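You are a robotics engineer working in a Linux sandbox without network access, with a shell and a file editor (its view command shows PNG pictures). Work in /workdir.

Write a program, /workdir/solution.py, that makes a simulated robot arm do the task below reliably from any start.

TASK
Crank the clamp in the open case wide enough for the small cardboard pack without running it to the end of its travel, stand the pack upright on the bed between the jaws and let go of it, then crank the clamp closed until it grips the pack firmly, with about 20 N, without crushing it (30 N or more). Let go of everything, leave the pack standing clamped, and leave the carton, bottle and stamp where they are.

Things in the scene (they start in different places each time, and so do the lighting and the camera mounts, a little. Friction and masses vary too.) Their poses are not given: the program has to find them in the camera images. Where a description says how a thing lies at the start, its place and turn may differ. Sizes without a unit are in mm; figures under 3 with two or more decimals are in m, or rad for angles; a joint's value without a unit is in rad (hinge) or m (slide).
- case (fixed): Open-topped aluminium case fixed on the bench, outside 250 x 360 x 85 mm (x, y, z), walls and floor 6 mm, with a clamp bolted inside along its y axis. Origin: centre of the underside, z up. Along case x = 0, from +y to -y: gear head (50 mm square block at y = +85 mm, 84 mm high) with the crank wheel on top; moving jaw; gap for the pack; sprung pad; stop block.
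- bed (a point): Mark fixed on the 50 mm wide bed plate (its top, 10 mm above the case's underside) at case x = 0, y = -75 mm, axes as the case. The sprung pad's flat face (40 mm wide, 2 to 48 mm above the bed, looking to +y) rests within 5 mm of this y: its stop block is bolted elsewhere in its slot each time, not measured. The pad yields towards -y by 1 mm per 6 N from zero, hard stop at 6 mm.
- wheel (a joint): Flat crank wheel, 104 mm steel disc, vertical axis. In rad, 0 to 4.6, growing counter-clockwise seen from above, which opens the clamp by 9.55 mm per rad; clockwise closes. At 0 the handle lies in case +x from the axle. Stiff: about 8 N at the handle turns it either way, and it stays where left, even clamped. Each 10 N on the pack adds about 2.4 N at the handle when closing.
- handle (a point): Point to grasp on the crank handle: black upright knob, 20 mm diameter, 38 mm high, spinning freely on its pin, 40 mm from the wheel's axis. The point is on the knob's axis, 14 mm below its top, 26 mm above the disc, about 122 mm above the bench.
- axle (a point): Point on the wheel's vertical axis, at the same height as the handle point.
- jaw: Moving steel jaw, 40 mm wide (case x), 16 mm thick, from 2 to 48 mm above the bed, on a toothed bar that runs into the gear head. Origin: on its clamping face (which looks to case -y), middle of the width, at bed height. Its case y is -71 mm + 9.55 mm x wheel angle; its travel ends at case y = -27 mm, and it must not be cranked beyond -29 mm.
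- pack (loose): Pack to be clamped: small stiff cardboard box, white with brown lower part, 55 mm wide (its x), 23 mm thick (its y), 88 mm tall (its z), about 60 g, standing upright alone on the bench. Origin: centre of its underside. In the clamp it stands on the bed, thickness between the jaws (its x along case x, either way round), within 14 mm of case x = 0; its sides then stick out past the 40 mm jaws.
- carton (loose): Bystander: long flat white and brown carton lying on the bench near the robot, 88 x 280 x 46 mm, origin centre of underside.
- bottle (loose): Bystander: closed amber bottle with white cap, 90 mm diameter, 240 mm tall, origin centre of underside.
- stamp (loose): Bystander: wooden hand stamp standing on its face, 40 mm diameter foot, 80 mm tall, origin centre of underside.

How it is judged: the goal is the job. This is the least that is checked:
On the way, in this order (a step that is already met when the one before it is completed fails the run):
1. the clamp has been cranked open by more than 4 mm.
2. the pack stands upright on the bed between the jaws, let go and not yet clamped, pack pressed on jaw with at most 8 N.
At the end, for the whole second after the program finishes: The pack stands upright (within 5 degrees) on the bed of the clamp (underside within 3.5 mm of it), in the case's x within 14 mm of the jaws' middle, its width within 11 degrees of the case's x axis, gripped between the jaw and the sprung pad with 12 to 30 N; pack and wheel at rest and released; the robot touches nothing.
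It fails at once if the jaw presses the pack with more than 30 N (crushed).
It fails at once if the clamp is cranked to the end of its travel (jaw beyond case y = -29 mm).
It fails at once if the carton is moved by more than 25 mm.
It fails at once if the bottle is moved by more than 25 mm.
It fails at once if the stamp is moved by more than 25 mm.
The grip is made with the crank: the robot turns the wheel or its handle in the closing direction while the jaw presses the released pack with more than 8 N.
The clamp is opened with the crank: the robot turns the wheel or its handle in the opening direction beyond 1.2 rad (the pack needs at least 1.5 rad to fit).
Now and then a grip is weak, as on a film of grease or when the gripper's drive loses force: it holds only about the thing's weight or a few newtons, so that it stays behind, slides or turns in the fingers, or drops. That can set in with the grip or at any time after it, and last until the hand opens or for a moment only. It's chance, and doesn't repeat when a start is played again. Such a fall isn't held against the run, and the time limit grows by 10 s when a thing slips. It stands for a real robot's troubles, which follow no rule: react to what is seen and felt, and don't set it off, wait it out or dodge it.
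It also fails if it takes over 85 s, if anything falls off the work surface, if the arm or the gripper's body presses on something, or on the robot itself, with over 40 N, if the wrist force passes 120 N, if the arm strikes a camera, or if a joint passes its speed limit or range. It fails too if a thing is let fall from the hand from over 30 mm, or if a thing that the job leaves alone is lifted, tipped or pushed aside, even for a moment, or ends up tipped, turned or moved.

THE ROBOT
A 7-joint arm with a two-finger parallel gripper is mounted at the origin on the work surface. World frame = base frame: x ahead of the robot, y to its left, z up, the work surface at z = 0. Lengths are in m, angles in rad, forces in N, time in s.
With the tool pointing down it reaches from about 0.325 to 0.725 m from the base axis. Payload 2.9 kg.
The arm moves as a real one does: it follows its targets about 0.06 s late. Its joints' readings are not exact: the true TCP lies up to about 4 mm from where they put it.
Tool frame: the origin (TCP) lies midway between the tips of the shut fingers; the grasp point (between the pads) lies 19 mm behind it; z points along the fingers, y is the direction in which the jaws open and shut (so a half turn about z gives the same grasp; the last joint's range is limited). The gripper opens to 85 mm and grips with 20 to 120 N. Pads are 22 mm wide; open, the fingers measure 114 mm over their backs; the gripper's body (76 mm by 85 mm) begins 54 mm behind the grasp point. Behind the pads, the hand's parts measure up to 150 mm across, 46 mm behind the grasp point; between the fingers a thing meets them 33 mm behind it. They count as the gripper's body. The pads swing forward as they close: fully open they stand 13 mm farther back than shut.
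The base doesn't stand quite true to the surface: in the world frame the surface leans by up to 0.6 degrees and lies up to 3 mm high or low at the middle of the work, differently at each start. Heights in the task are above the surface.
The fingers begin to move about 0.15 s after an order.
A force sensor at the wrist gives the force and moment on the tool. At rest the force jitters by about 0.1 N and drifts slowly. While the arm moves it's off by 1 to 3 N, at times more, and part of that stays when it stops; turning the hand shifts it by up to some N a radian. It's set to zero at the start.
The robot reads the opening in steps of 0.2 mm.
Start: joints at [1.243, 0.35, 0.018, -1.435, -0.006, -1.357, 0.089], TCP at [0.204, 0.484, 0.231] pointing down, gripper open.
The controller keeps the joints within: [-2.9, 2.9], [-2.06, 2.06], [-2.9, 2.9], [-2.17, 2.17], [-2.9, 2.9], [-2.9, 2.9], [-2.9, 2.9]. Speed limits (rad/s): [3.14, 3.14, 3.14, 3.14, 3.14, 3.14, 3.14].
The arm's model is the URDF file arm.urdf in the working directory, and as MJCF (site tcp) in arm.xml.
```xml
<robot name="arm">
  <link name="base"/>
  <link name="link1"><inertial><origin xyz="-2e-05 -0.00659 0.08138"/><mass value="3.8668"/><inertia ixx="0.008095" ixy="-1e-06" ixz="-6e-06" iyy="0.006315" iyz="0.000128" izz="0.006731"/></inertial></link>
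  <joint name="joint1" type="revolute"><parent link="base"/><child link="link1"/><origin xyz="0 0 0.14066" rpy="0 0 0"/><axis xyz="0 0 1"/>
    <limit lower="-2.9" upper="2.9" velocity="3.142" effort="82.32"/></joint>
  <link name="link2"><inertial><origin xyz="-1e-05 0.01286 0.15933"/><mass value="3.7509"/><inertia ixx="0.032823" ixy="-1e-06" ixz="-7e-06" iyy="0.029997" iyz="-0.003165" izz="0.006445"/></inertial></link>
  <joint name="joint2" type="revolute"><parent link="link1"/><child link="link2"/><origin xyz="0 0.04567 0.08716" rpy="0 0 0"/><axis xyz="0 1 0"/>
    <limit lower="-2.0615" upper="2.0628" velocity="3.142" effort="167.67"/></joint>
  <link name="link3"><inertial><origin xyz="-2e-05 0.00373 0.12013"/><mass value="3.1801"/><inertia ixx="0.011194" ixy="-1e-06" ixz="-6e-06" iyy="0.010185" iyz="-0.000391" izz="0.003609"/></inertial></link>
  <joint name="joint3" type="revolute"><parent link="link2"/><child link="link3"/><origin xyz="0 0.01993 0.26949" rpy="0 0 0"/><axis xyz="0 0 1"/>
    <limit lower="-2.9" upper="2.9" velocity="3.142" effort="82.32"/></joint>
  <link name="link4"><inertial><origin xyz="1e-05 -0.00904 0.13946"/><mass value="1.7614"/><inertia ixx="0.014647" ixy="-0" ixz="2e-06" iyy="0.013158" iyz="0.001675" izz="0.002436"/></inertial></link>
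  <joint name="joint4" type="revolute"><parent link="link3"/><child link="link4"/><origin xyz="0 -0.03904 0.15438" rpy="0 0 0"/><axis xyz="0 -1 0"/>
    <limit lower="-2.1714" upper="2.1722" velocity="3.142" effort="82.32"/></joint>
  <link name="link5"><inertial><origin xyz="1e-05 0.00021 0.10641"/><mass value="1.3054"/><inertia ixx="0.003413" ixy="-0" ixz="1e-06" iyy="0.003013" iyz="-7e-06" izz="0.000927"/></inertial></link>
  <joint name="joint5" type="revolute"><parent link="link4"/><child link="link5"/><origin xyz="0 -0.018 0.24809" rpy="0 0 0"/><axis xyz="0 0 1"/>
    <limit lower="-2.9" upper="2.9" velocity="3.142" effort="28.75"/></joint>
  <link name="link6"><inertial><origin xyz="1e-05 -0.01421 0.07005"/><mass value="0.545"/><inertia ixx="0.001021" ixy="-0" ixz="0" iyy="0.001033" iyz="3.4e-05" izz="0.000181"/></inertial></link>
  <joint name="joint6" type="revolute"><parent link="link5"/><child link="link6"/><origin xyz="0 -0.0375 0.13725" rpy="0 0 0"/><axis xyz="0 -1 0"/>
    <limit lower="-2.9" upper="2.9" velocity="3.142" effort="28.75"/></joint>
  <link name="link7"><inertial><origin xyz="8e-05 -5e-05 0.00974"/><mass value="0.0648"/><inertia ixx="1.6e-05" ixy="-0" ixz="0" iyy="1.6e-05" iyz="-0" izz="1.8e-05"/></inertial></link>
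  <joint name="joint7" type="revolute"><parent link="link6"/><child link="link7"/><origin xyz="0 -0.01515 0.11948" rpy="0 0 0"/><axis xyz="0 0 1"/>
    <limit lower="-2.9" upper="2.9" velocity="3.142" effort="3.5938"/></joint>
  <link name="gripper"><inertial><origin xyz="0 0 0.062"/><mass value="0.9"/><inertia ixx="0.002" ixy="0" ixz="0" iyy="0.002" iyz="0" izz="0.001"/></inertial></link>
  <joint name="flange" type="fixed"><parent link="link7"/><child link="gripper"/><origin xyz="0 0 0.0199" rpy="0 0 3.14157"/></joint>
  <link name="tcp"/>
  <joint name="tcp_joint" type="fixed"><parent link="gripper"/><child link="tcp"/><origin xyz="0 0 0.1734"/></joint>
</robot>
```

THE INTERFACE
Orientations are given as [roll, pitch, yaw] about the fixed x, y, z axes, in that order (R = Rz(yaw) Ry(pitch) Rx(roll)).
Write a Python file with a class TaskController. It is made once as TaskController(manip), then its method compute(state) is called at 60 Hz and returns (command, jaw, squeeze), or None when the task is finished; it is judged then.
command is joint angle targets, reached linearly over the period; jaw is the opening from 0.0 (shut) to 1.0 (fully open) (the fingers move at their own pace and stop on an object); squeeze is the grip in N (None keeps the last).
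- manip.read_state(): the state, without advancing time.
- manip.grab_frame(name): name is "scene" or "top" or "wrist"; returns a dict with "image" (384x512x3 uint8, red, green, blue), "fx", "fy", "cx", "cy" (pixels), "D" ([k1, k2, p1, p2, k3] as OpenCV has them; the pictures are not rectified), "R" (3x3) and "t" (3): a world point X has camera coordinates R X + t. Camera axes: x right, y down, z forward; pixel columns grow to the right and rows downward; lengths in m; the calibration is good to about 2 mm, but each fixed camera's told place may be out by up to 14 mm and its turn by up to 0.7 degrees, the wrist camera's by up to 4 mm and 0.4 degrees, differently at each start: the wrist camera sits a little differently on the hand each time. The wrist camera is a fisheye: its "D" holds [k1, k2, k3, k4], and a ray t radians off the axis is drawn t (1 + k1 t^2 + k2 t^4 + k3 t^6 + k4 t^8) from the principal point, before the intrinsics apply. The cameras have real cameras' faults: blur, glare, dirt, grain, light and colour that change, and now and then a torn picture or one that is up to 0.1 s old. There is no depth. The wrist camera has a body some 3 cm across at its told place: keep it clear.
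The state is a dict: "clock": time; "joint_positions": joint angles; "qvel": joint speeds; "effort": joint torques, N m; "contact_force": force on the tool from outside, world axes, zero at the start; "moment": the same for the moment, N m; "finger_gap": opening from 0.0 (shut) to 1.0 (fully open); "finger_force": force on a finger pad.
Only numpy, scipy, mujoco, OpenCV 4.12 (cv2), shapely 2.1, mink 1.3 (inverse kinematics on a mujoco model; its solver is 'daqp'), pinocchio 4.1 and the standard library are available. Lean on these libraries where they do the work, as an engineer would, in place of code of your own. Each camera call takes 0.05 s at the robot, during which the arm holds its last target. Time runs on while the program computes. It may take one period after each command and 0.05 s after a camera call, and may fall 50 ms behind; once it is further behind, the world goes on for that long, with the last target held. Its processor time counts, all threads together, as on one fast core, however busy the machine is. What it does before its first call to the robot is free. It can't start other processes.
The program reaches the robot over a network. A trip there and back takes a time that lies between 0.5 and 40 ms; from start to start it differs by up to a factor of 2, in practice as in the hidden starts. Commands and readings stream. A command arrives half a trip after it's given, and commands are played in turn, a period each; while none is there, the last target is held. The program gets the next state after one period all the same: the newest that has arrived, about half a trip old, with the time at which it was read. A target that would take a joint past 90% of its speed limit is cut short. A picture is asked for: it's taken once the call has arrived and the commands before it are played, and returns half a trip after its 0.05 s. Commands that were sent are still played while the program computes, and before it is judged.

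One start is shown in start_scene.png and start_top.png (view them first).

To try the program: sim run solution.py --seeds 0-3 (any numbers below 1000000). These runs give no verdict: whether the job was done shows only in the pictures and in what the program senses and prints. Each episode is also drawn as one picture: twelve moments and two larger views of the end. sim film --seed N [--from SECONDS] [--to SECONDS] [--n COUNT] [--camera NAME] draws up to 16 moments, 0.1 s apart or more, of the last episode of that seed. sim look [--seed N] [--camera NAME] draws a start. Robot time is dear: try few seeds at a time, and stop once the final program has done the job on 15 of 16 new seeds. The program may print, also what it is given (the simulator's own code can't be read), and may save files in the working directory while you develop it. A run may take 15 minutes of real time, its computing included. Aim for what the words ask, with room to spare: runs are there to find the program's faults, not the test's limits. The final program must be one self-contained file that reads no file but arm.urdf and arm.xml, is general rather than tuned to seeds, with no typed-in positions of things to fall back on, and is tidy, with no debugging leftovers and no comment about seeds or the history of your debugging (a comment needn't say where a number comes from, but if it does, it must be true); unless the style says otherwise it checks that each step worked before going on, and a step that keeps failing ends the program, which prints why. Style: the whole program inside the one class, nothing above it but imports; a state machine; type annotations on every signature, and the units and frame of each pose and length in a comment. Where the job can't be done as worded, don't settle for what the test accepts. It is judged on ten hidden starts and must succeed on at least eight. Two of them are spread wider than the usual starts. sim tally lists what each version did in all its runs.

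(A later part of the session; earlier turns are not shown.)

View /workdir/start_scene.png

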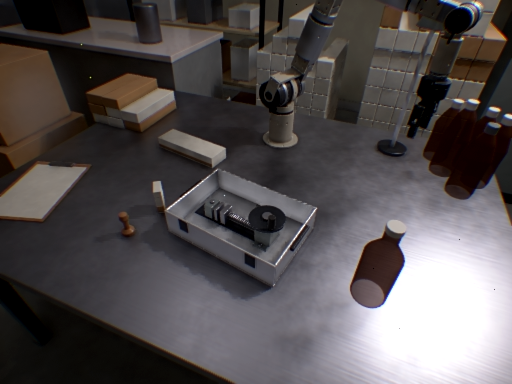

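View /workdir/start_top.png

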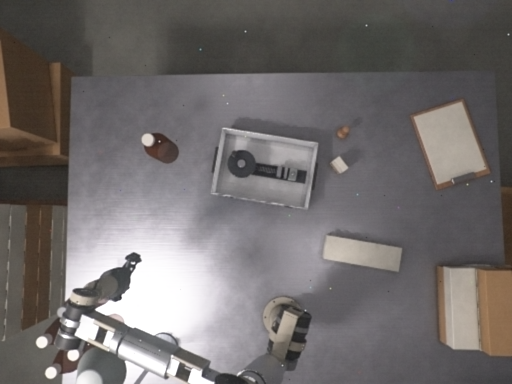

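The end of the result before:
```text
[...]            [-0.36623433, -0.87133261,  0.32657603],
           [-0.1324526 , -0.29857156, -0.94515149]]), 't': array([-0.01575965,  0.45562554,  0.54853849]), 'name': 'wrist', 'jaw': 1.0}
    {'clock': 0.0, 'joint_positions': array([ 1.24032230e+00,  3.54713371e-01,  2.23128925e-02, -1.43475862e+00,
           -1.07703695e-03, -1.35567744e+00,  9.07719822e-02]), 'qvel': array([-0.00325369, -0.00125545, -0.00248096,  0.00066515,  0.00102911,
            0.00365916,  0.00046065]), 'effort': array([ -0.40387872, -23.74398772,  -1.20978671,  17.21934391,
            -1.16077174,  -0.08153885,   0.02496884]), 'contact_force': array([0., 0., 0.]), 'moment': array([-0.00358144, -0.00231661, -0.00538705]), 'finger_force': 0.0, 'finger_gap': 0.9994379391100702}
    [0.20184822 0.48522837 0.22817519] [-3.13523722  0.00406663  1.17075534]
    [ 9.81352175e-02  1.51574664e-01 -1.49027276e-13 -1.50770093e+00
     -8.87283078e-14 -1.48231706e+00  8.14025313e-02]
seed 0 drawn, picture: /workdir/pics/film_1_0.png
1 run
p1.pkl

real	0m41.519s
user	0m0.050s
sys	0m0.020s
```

```bash
cd /workdir; cat > dev/v1.py <<'EOF'
import pickle,cv2,numpy as np,mujoco
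np.set_printoptions(precision=4,suppress=True,linewidth=150)
F,L=pickle.load(open('dev/data/p1.pkl','rb'))
m=mujoco.MjModel.from_xml_path('arm.xml');d=mujoco.MjData(m)
def fk(q):
    d.qpos[:]=q;mujoco.mj_kinematics(m,d);return d.site_xpos[0].copy(),d.site_xmat[0].reshape(3,3).copy()
W=[f for f in F if f['name']=='wrist']
for f in W:
    p,R=fk(f['state']['joint_positions']); c=-f['R'].T@f['t']
    print(p,R.T@(c-p),(R.T@f['R'].T).ravel(),f['state']['finger_gap'],f['state']['contact_force'])
ims=[f['image'][...,::-1] for f in W[1:10]]
cv2.imwrite('/tmp/w.png',np.vstack([np.hstack(ims[i*3:i*3+3]) for i in range(3)]))
for st,q,j in L[::12]:
    print(round(st['clock'],3),1000*(fk(st['joint_positions'])[0]-fk(q)[0]),st['contact_force'],round(st['finger_gap'],3),j,round(st['finger_force'],2))
EOF
python dev/v1.py
```

View /tmp/w.png

View /workdir/pics/film_1_0.png

```text
[0.2019 0.4853 0.2282] [ 0.0837  0.0201 -0.1418] [ 0.0001 -0.9465 -0.3228  1.     -0.      0.0003 -0.0003 -0.3228  0.9465] 0.9994379391100702 [-0.0463  0.0413  0.0747]
[0.4503 0.0034 0.3001] [ 0.0835  0.0197 -0.1417] [ 0.0008 -0.9464 -0.3231  1.      0.0007  0.0005 -0.0003 -0.3231  0.9464] 0.9994379391100702 [ 0.7024 -0.896   0.0229]
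[0.5    0.0498 0.2001] [ 0.0837  0.0201 -0.1418] [ 0.0001 -0.9465 -0.3228  1.     -0.      0.0003 -0.0003 -0.3228  0.9465] 0.9994379391100702 [ 0.7221 -0.6962  0.2973]
[0.5    0.0498 0.2001] [ 0.0837  0.0201 -0.1418] [ 0.0004 -0.9465 -0.3228  1.      0.0002  0.0004 -0.0003 -0.3228  0.9465] 0.9994379391100702 [-0.2941  0.211  -0.2426]
[0.5    0.0498 0.2001] [ 0.0837  0.0202 -0.1418] [-0.0004 -0.9465 -0.3228  1.     -0.0005  0.0002 -0.0003 -0.3228  0.9465] 0.9994379391100702 [ 0.0681 -1.6898  0.0525]
[ 0.4998 -0.0201  0.1698] [ 0.0837  0.02   -0.1418] [ 0.0007 -0.9465 -0.3228  1.      0.0006  0.0005 -0.0003 -0.3228  0.9465] 0.9994379391100702 [ 0.6134 -0.4012 -0.1583]
[ 0.5015 -0.2167  0.2   ] [ 0.0833  0.0209 -0.1418] [-0.0013 -0.9465 -0.3228  1.     -0.0013 -0.0001 -0.0003 -0.3228  0.9465] 0.9994379391100702 [ 0.6406 -0.4328  0.1945]
[ 0.5201 -0.2199  0.14  ] [ 0.0837  0.0201 -0.1418] [ 0.0001 -0.9465 -0.3228  1.     -0.      0.0003 -0.0003 -0.3228  0.9465] 0.9994379391100702 [ 0.7318 -0.5039  0.0189]
[ 0.5201 -0.22    0.1401] [ 0.0837  0.0201 -0.1418] [ 0.0001 -0.9465 -0.3228  1.      0.      0.0003 -0.0002 -0.3228  0.9465] 0.6007259953161592 [ 0.8289 -0.3578 -0.0968]
[ 0.5199 -0.2202  0.1401] [ 0.0837  0.0201 -0.1418] [ 0.0001 -0.9465 -0.3228  1.     -0.      0.0003 -0.0003 -0.3228  0.9465] 0.27112412177985945 [ 0.7962 -0.5155  0.1217]
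[ 0.5199 -0.2202  0.1401] [ 0.0837  0.0201 -0.1418] [ 0.0001 -0.9465 -0.3228  1.     -0.      0.0003 -0.0003 -0.3228  0.9465] 0.0 [ 0.6334 -0.5952  0.2226]
0.0 [-0.0044  0.0061 -0.0046] [0. 0. 0.] 0.999 1.0 0.0
0.408 [-7.0081  9.8665 -7.6921] [ 0.027   1.423  -0.4715] 0.999 1.0 0.0
0.608 [-17.5422  24.2388 -15.5386] [-1.544   1.0154 -0.3086] 0.999 1.0 0.0
0.808 [-18.3813  25.0747 -17.0939] [-1.3383 -0.2843 -0.0209] 0.999 1.0 0.0
1.008 [ -7.1731   8.8854 -10.6096] [ 1.8002  0.2214 -0.4255] 0.999 1.0 0.0
1.208 [ 2.2253 -3.4632 -1.5573] [ 1.4223 -0.5522  0.1443] 0.999 1.0 0.0
1.408 [-2.6761  2.5915 -0.9701] [0.6736 0.6284 0.0465] 0.999 1.0 0.0
1.608 [-2.3669  3.032  -0.3529] [0.4288 0.2302 0.1709] 0.999 1.0 0.0
1.808 [-8.1225 17.1271  3.2694] [-1.6985  1.8415  0.5792] 0.999 1.0 0.0
2.008 [-13.6279  30.9606   4.0434] [0.7653 0.2082 0.1813] 0.999 1.0 0.0
2.208 [-17.227   41.5807   5.4245] [-1.8525 -0.1287  0.2559] 0.999 1.0 0.0
2.408 [-16.4517  41.7714   5.7516] [ 2.0594 -0.2848 -0.5704] 0.999 1.0 0.0
2.608 [-14.2366  27.3644   4.4483] [ 0.4313 -1.1539 -1.016 ] 0.999 1.0 0.0
2.808 [-8.4155  7.3625  3.0866] [ 1.5582 -1.8328 -0.4046] 0.999 1.0 0.0
3.008 [-2.608  -3.8113  1.7265] [ 0.4167 -1.6571  0.1563] 0.999 1.0 0.0
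3.208 [-0.3105  0.2901  0.6423] [ 0.5875  0.1405 -0.1617] 0.999 1.0 0.0
3.483 [0.3783 3.3465 0.1606] [ 0.5798 -0.7474  0.0771] 0.999 1.0 0.0
3.683 [-0.1477  2.6083  1.8242] [ 0.6571 -0.5531  0.1092] 0.999 1.0 0.0
3.883 [0.0165 0.0792 6.6877] [ 0.9878 -0.7288  0.3443] 0.999 1.0 0.0
4.083 [-2.4355 -2.8412  8.5055] [ 0.7961 -1.5304  0.2882] 0.999 1.0 0.0
4.283 [-4.0451 -4.2096  9.3141] [ 0.7167 -0.7478  0.0601] 0.999 1.0 0.0
4.483 [-4.3276 -4.3061  8.9379] [ 0.6397 -0.1939 -0.5614] 0.999 1.0 0.0
4.683 [-3.5944 -3.1285  7.0803] [ 0.2861 -1.921   0.5031] 0.999 1.0 0.0
4.883 [-2.2091 -1.5842  4.1818] [ 0.9983 -0.9356  0.1713] 0.999 1.0 0.0
5.083 [-0.7062 -0.458   1.3143] [ 0.8298 -0.7127 -0.4291] 0.999 1.0 0.0
5.283 [0.0308 0.0818 0.0515] [ 0.8259 -0.7124 -0.0394] 0.999 1.0 0.0
5.483 [ 0.04   -0.0924  0.069 ] [ 0.6274 -0.7871  0.122 ] 0.999 1.0 0.0
5.767 [ 0.0373 -0.2281  0.0833] [ 0.7347 -0.739  -0.1374] 0.999 1.0 0.0
5.967 [ 0.0382 -0.2228  0.0814] [ 1.1865 -0.8413  0.6964] 0.999 1.0 0.0
6.167 [ 0.0358 -0.211   0.0821] [ 0.0606 -0.7599  0.5745] 0.999 1.0 0.0
6.367 [ 0.0377 -0.2066  0.0795] [ 0.0647 -0.814  -0.1104] 0.999 1.0 0.0
6.567 [ 0.0356 -0.2182  0.0786] [-0.6324 -1.2459 -0.3052] 0.999 1.0 0.0
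6.767 [ 0.0385 -0.2225  0.0838] [ 0.0944 -0.404  -0.2881] 0.999 1.0 0.0
6.967 [ 0.0371 -0.2097  0.0803] [-0.2712 -0.0745  0.2011] 0.999 1.0 0.0
7.167 [ 0.0342 -0.2139  0.08  ] [-0.2274  0.7837  1.0813] 0.999 1.0 0.0
7.367 [ 0.0423 -0.216   0.0863] [-0.3449  0.1793  0.0019] 0.999 1.0 0.0
7.567 [ 0.0308 -0.2208  0.0742] [-0.32   -0.0705  0.1113] 0.999 1.0 0.0
7.767 [ 0.0402 -0.2172  0.086 ] [-0.2935 -0.0342  0.0078] 0.999 1.0 0.0
8.042 [ 0.0364 -0.2167  0.0783] [-0.5397  0.2023 -0.113 ] 0.999 1.0 0.0
8.242 [ 0.0372 -0.2191  0.0809] [-0.2195  0.1885  0.4799] 0.999 1.0 0.0
8.442 [ 0.0348 -0.2117  0.0789] [-0.9131 -0.5504  0.0546] 0.999 1.0 0.0
8.642 [ 0.0344 -0.2172  0.0785] [ 0.278  -2.2996 -0.4924] 0.999 1.0 0.0
8.842 [ 0.0359 -0.2092  0.082 ] [ 0.0212 -0.4124 -0.783 ] 0.999 1.0 0.0
9.042 [ 0.0387 -0.213   0.0838] [ 0.1418 -1.6669  1.1914] 0.999 1.0 0.0
9.242 [ 0.0337 -0.2139  0.076 ] [ 0.5682 -1.3275 -0.6591] 0.999 1.0 0.0
9.442 [ 0.0357 -0.2146  0.0799] [-0.1232 -1.3773  1.1684] 0.999 1.0 0.0
9.642 [ 0.0379 -0.2139  0.0822] [ 0.5624 -2.1944  0.1816] 0.999 1.0 0.0
9.842 [ 0.0367 -0.2166  0.0805] [ 0.0262 -2.0125  0.2549] 0.999 1.0 0.0
10.117 [ 0.0361 -0.2002  0.0859] [ 0.2512 -2.0069  0.1596] 0.999 1.0 0.0
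10.317 [-0.225   1.2473  0.4751] [-0.0288 -2.2392  0.0147] 0.999 1.0 0.0
10.517 [-0.3539  4.5944  1.0712] [ 0.1971 -1.8846  0.2219] 0.999 1.0 0.0
10.717 [-0.343   6.8012  1.9399] [ 0.4949 -2.0595  1.484 ] 0.999 1.0 0.0
10.917 [-0.3181  7.9823  2.4451] [ 1.5803 -2.2004 -0.0618] 0.999 1.0 0.0
11.117 [-0.2956  7.8929  2.4195] [-0.1287 -2.283  -0.263 ] 0.999 1.0 0.0
11.317 [-0.2786  6.5855  1.8675] [-0.1362 -1.8489  0.199 ] 0.999 1.0 0.0
11.517 [-0.2655  4.4843  0.9731] [ 0.5518 -1.1228 -0.78  ] 0.999 1.0 0.0
11.717 [-0.2583  2.372   0.0597] [ 0.6    -1.2122  0.181 ] 0.999 1.0 0.0
11.917 [-0.1398  0.9528 -0.2218] [ 1.0817 -0.7177  0.138 ] 0.999 1.0 0.0
12.117 [-0.1476  0.223  -0.2236] [ 1.0035 -0.5795 -0.0326] 0.999 1.0 0.0
12.4 [-0.1563  0.2758 -0.2991] [ 0.6034 -0.3982  0.1011] 0.999 1.0 0.0
12.6 [-0.2918  4.847  -1.4572] [1.1426 0.1955 0.3539] 0.999 1.0 0.0
12.8 [-2.0676 11.0224 -3.7692] [-0.0404  0.0805 -0.1534] 0.999 1.0 0.0
13.0 [-0.8092 16.0305 -2.705 ] [ 0.9471 -1.3178  0.0869] 0.999 1.0 0.0
13.2 [-0.8615 18.2012 -3.0111] [ 0.4983 -0.3697  0.6826] 0.999 1.0 0.0
13.4 [-0.9599 16.755  -2.8452] [ 1.3016 -0.687  -0.1614] 0.999 1.0 0.0
13.6 [-1.3543 11.3394 -2.2187] [ 0.5156 -0.4199 -0.9732] 0.999 1.0 0.0
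13.8 [-2.6972  1.632  -1.0244] [-0.2303 -2.2913  0.8297] 0.999 1.0 0.0
14.0 [-0.1537  1.0771 -0.3107] [ 0.6648 -0.3231  0.5047] 0.999 1.0 0.0
14.2 [ 0.0878  0.2198 -0.0517] [ 0.8413 -0.3719  0.0172] 0.999 1.0 0.0
14.4 [ 0.9263  2.0564 -0.0234] [ 0.9544 -0.9718 -0.1705] 0.999 1.0 0.0
14.683 [1.3616 3.4441 0.5344] [ 0.5456 -0.6323 -0.0412] 0.999 1.0 0.0
14.883 [0.2946 3.5523 2.5678] [ 0.3196 -0.6772 -0.3474] 0.999 1.0 0.0
15.083 [1.0537 0.7802 5.8616] [ 0.5489 -0.2214  0.6732] 0.999 1.0 0.0
15.283 [-0.7124  0.0041  6.0123] [ 0.8064 -0.3281  0.0285] 0.999 1.0 0.0
15.483 [-1.8949 -0.9866  5.6939] [ 0.3016 -0.7107  0.5862] 0.999 1.0 0.0
15.683 [-1.8257 -0.7835  4.7647] [ 1.4244 -0.7641 -0.2715] 0.999 1.0 0.0
15.883 [-1.1709 -0.2617  3.1519] [ 1.2615 -0.5481 -0.2022] 0.999 1.0 0.0
16.083 [-0.4417  0.0286  1.3222] [ 1.1043 -0.9346 -0.1104] 0.999 1.0 0.0
16.283 [0.0134 0.0681 0.12  ] [ 0.5576 -0.6099 -0.1287] 0.999 1.0 0.0
16.483 [0.0673 0.0526 0.0456] [ 0.7683 -0.809   0.1132] 0.999 1.0 0.0
16.758 [0.0659 0.0548 0.0422] [ 0.6197 -0.4626  0.1575] 0.999 0.6 0.0
16.958 [0.0646 0.0567 0.0451] [ 0.5973 -0.5939  0.1276] 0.922 0.6 0.0
17.158 [0.0578 0.0572 0.0345] [ 0.5068 -0.5512  0.2377] 0.606 0.6 0.0
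17.358 [0.0644 0.0481 0.0436] [ 0.5168 -0.7819  0.1009] 0.601 0.6 0.0
17.558 [0.0686 0.0514 0.0479] [ 0.5111 -0.772   0.0331] 0.601 0.27 0.0
17.833 [-0.0957 -0.2607  0.0904] [ 0.5082 -0.5124 -0.0251] 0.571 0.27 0.0
18.033 [-0.086  -0.2232  0.079 ] [ 0.7414 -0.5833  0.2025] 0.271 0.27 0.0
18.233 [-0.0969 -0.2504  0.0795] [ 0.6586 -0.8691  0.1372] 0.271 0.27 0.0
18.433 [-0.0942 -0.2348  0.0791] [ 0.5702 -0.6063  0.1307] 0.271 0.27 0.0
18.717 [-0.0983 -0.2501  0.077 ] [ 0.6707 -0.6212  0.1728] 0.271 0.0 0.0
18.917 [-0.0895 -0.2256  0.0717] [ 0.6155 -0.5043 -0.0546] 0.003 0.0 0.0
19.117 [-0.1013 -0.2484  0.0751] [ 0.8134 -0.5835  0.2039] 0.0 0.0 0.0
19.317 [-0.0921 -0.236   0.0776] [ 0.7719 -0.6251 -0.0362] 0.0 0.0 0.0
```

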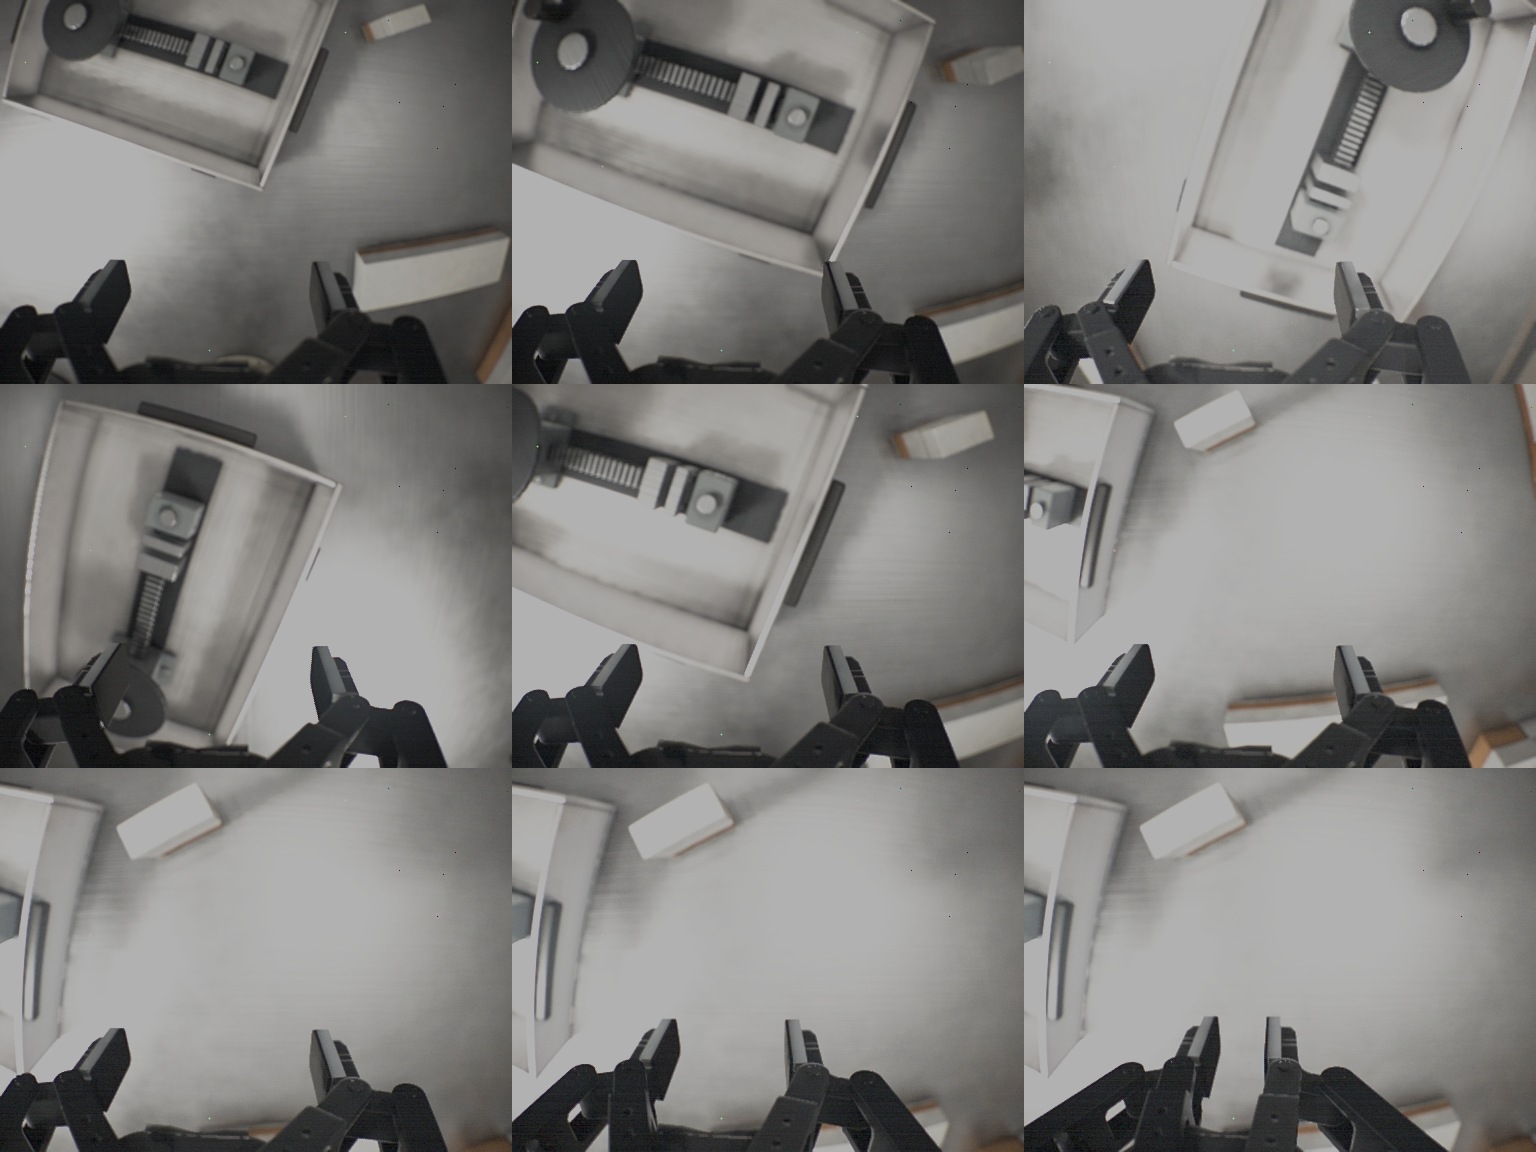

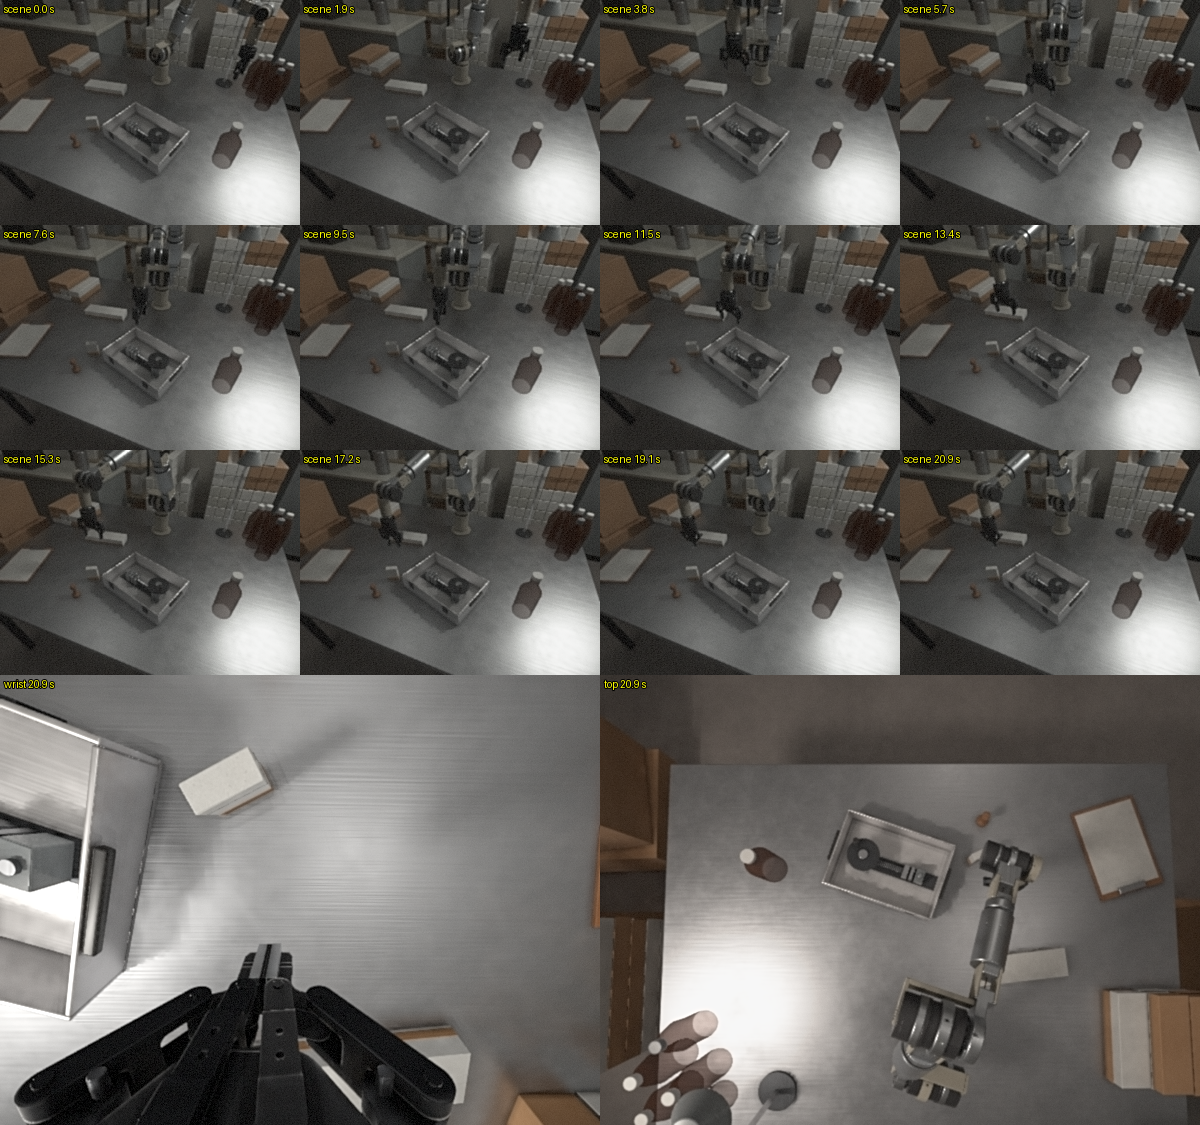

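```bash
cd /workdir; cat > dev/geo.py <<'EOF'
import pickle,cv2,numpy as np
from scipy.spatial.transform import Rotation as Rot
np.set_printoptions(precision=4,suppress=True,linewidth=150)
def proj(f,X):
    K=np.array([[f['fx'],0,f['cx']],[0,f['fy'],f['cy']],[0,0,1]]); Xc=np.asarray(X,float).reshape(-1,3)@f['R'].T+f['t']
    if len(f['D'])==4: return cv2.fisheye.projectPoints(Xc[None],np.zeros(3),np.zeros(3),K,f['D'])[0][0]
    return cv2.projectPoints(Xc,np.zeros(3),np.zeros(3),K,f['D'])[0][:,0]
def rect(f,c,yaw,z,xr,yr,res):
    xs=np.arange(xr[0],xr[1],res);ys=np.arange(yr[1],yr[0],-res)
    X,Y=np.meshgrid(xs,ys,indexing='ij'); P=np.stack([X,Y,0*X+z],-1).reshape(-1,3)@Rot.from_euler('z',yaw).as_matrix().T+c
    uv=proj(f,P).reshape(X.shape+(2,)).astype(np.float32)
    return cv2.remap(f['image'][...,::-1],uv[...,0],uv[...,1],cv2.INTER_CUBIC)
EOF
cat > dev/v2.py <<'EOF'
from geo import *
F,L=pickle.load(open('dev/data/p1.pkl','rb'))
W=[f for f in F if f['name']=='wrist']
cr=[(1,(130,0,330,150)),(2,(0,0,200,150)),(2,(180,30,380,180)),(3,(200,130,400,280)),(3,(290,0,490,150)),(4,(70,50,270,200)),(4,(20,234,220,384)),(5,(0,20,200,170)),(5,(100,30,300,180))]
ims=[cv2.resize(W[i]['image'][b[1]:b[3],b[0]:b[2],::-1],None,fx=3.4,fy=3.4,interpolation=cv2.INTER_CUBIC) for i,b in cr]
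cv2.imwrite('/tmp/w.png',cv2.convertScaleAbs(np.vstack([np.hstack(ims[i*3:i*3+3]) for i in range(3)]),alpha=1.4))
print([f['image'].max() for f in W],[np.percentile(f['image'],99) for f in W])
EOF
PYTHONPATH=dev python dev/v2.py
```

View /tmp/w.png

```text
Traceback (most recent call last):
  File "/workdir/dev/v2.py", line 1, in <module>
    from geo import *
  File "/workdir/dev/geo.py", line 1, in <module>
    import pickle,cv2,numpy as np
ModuleNotFoundError: No module named 'cv2'
```

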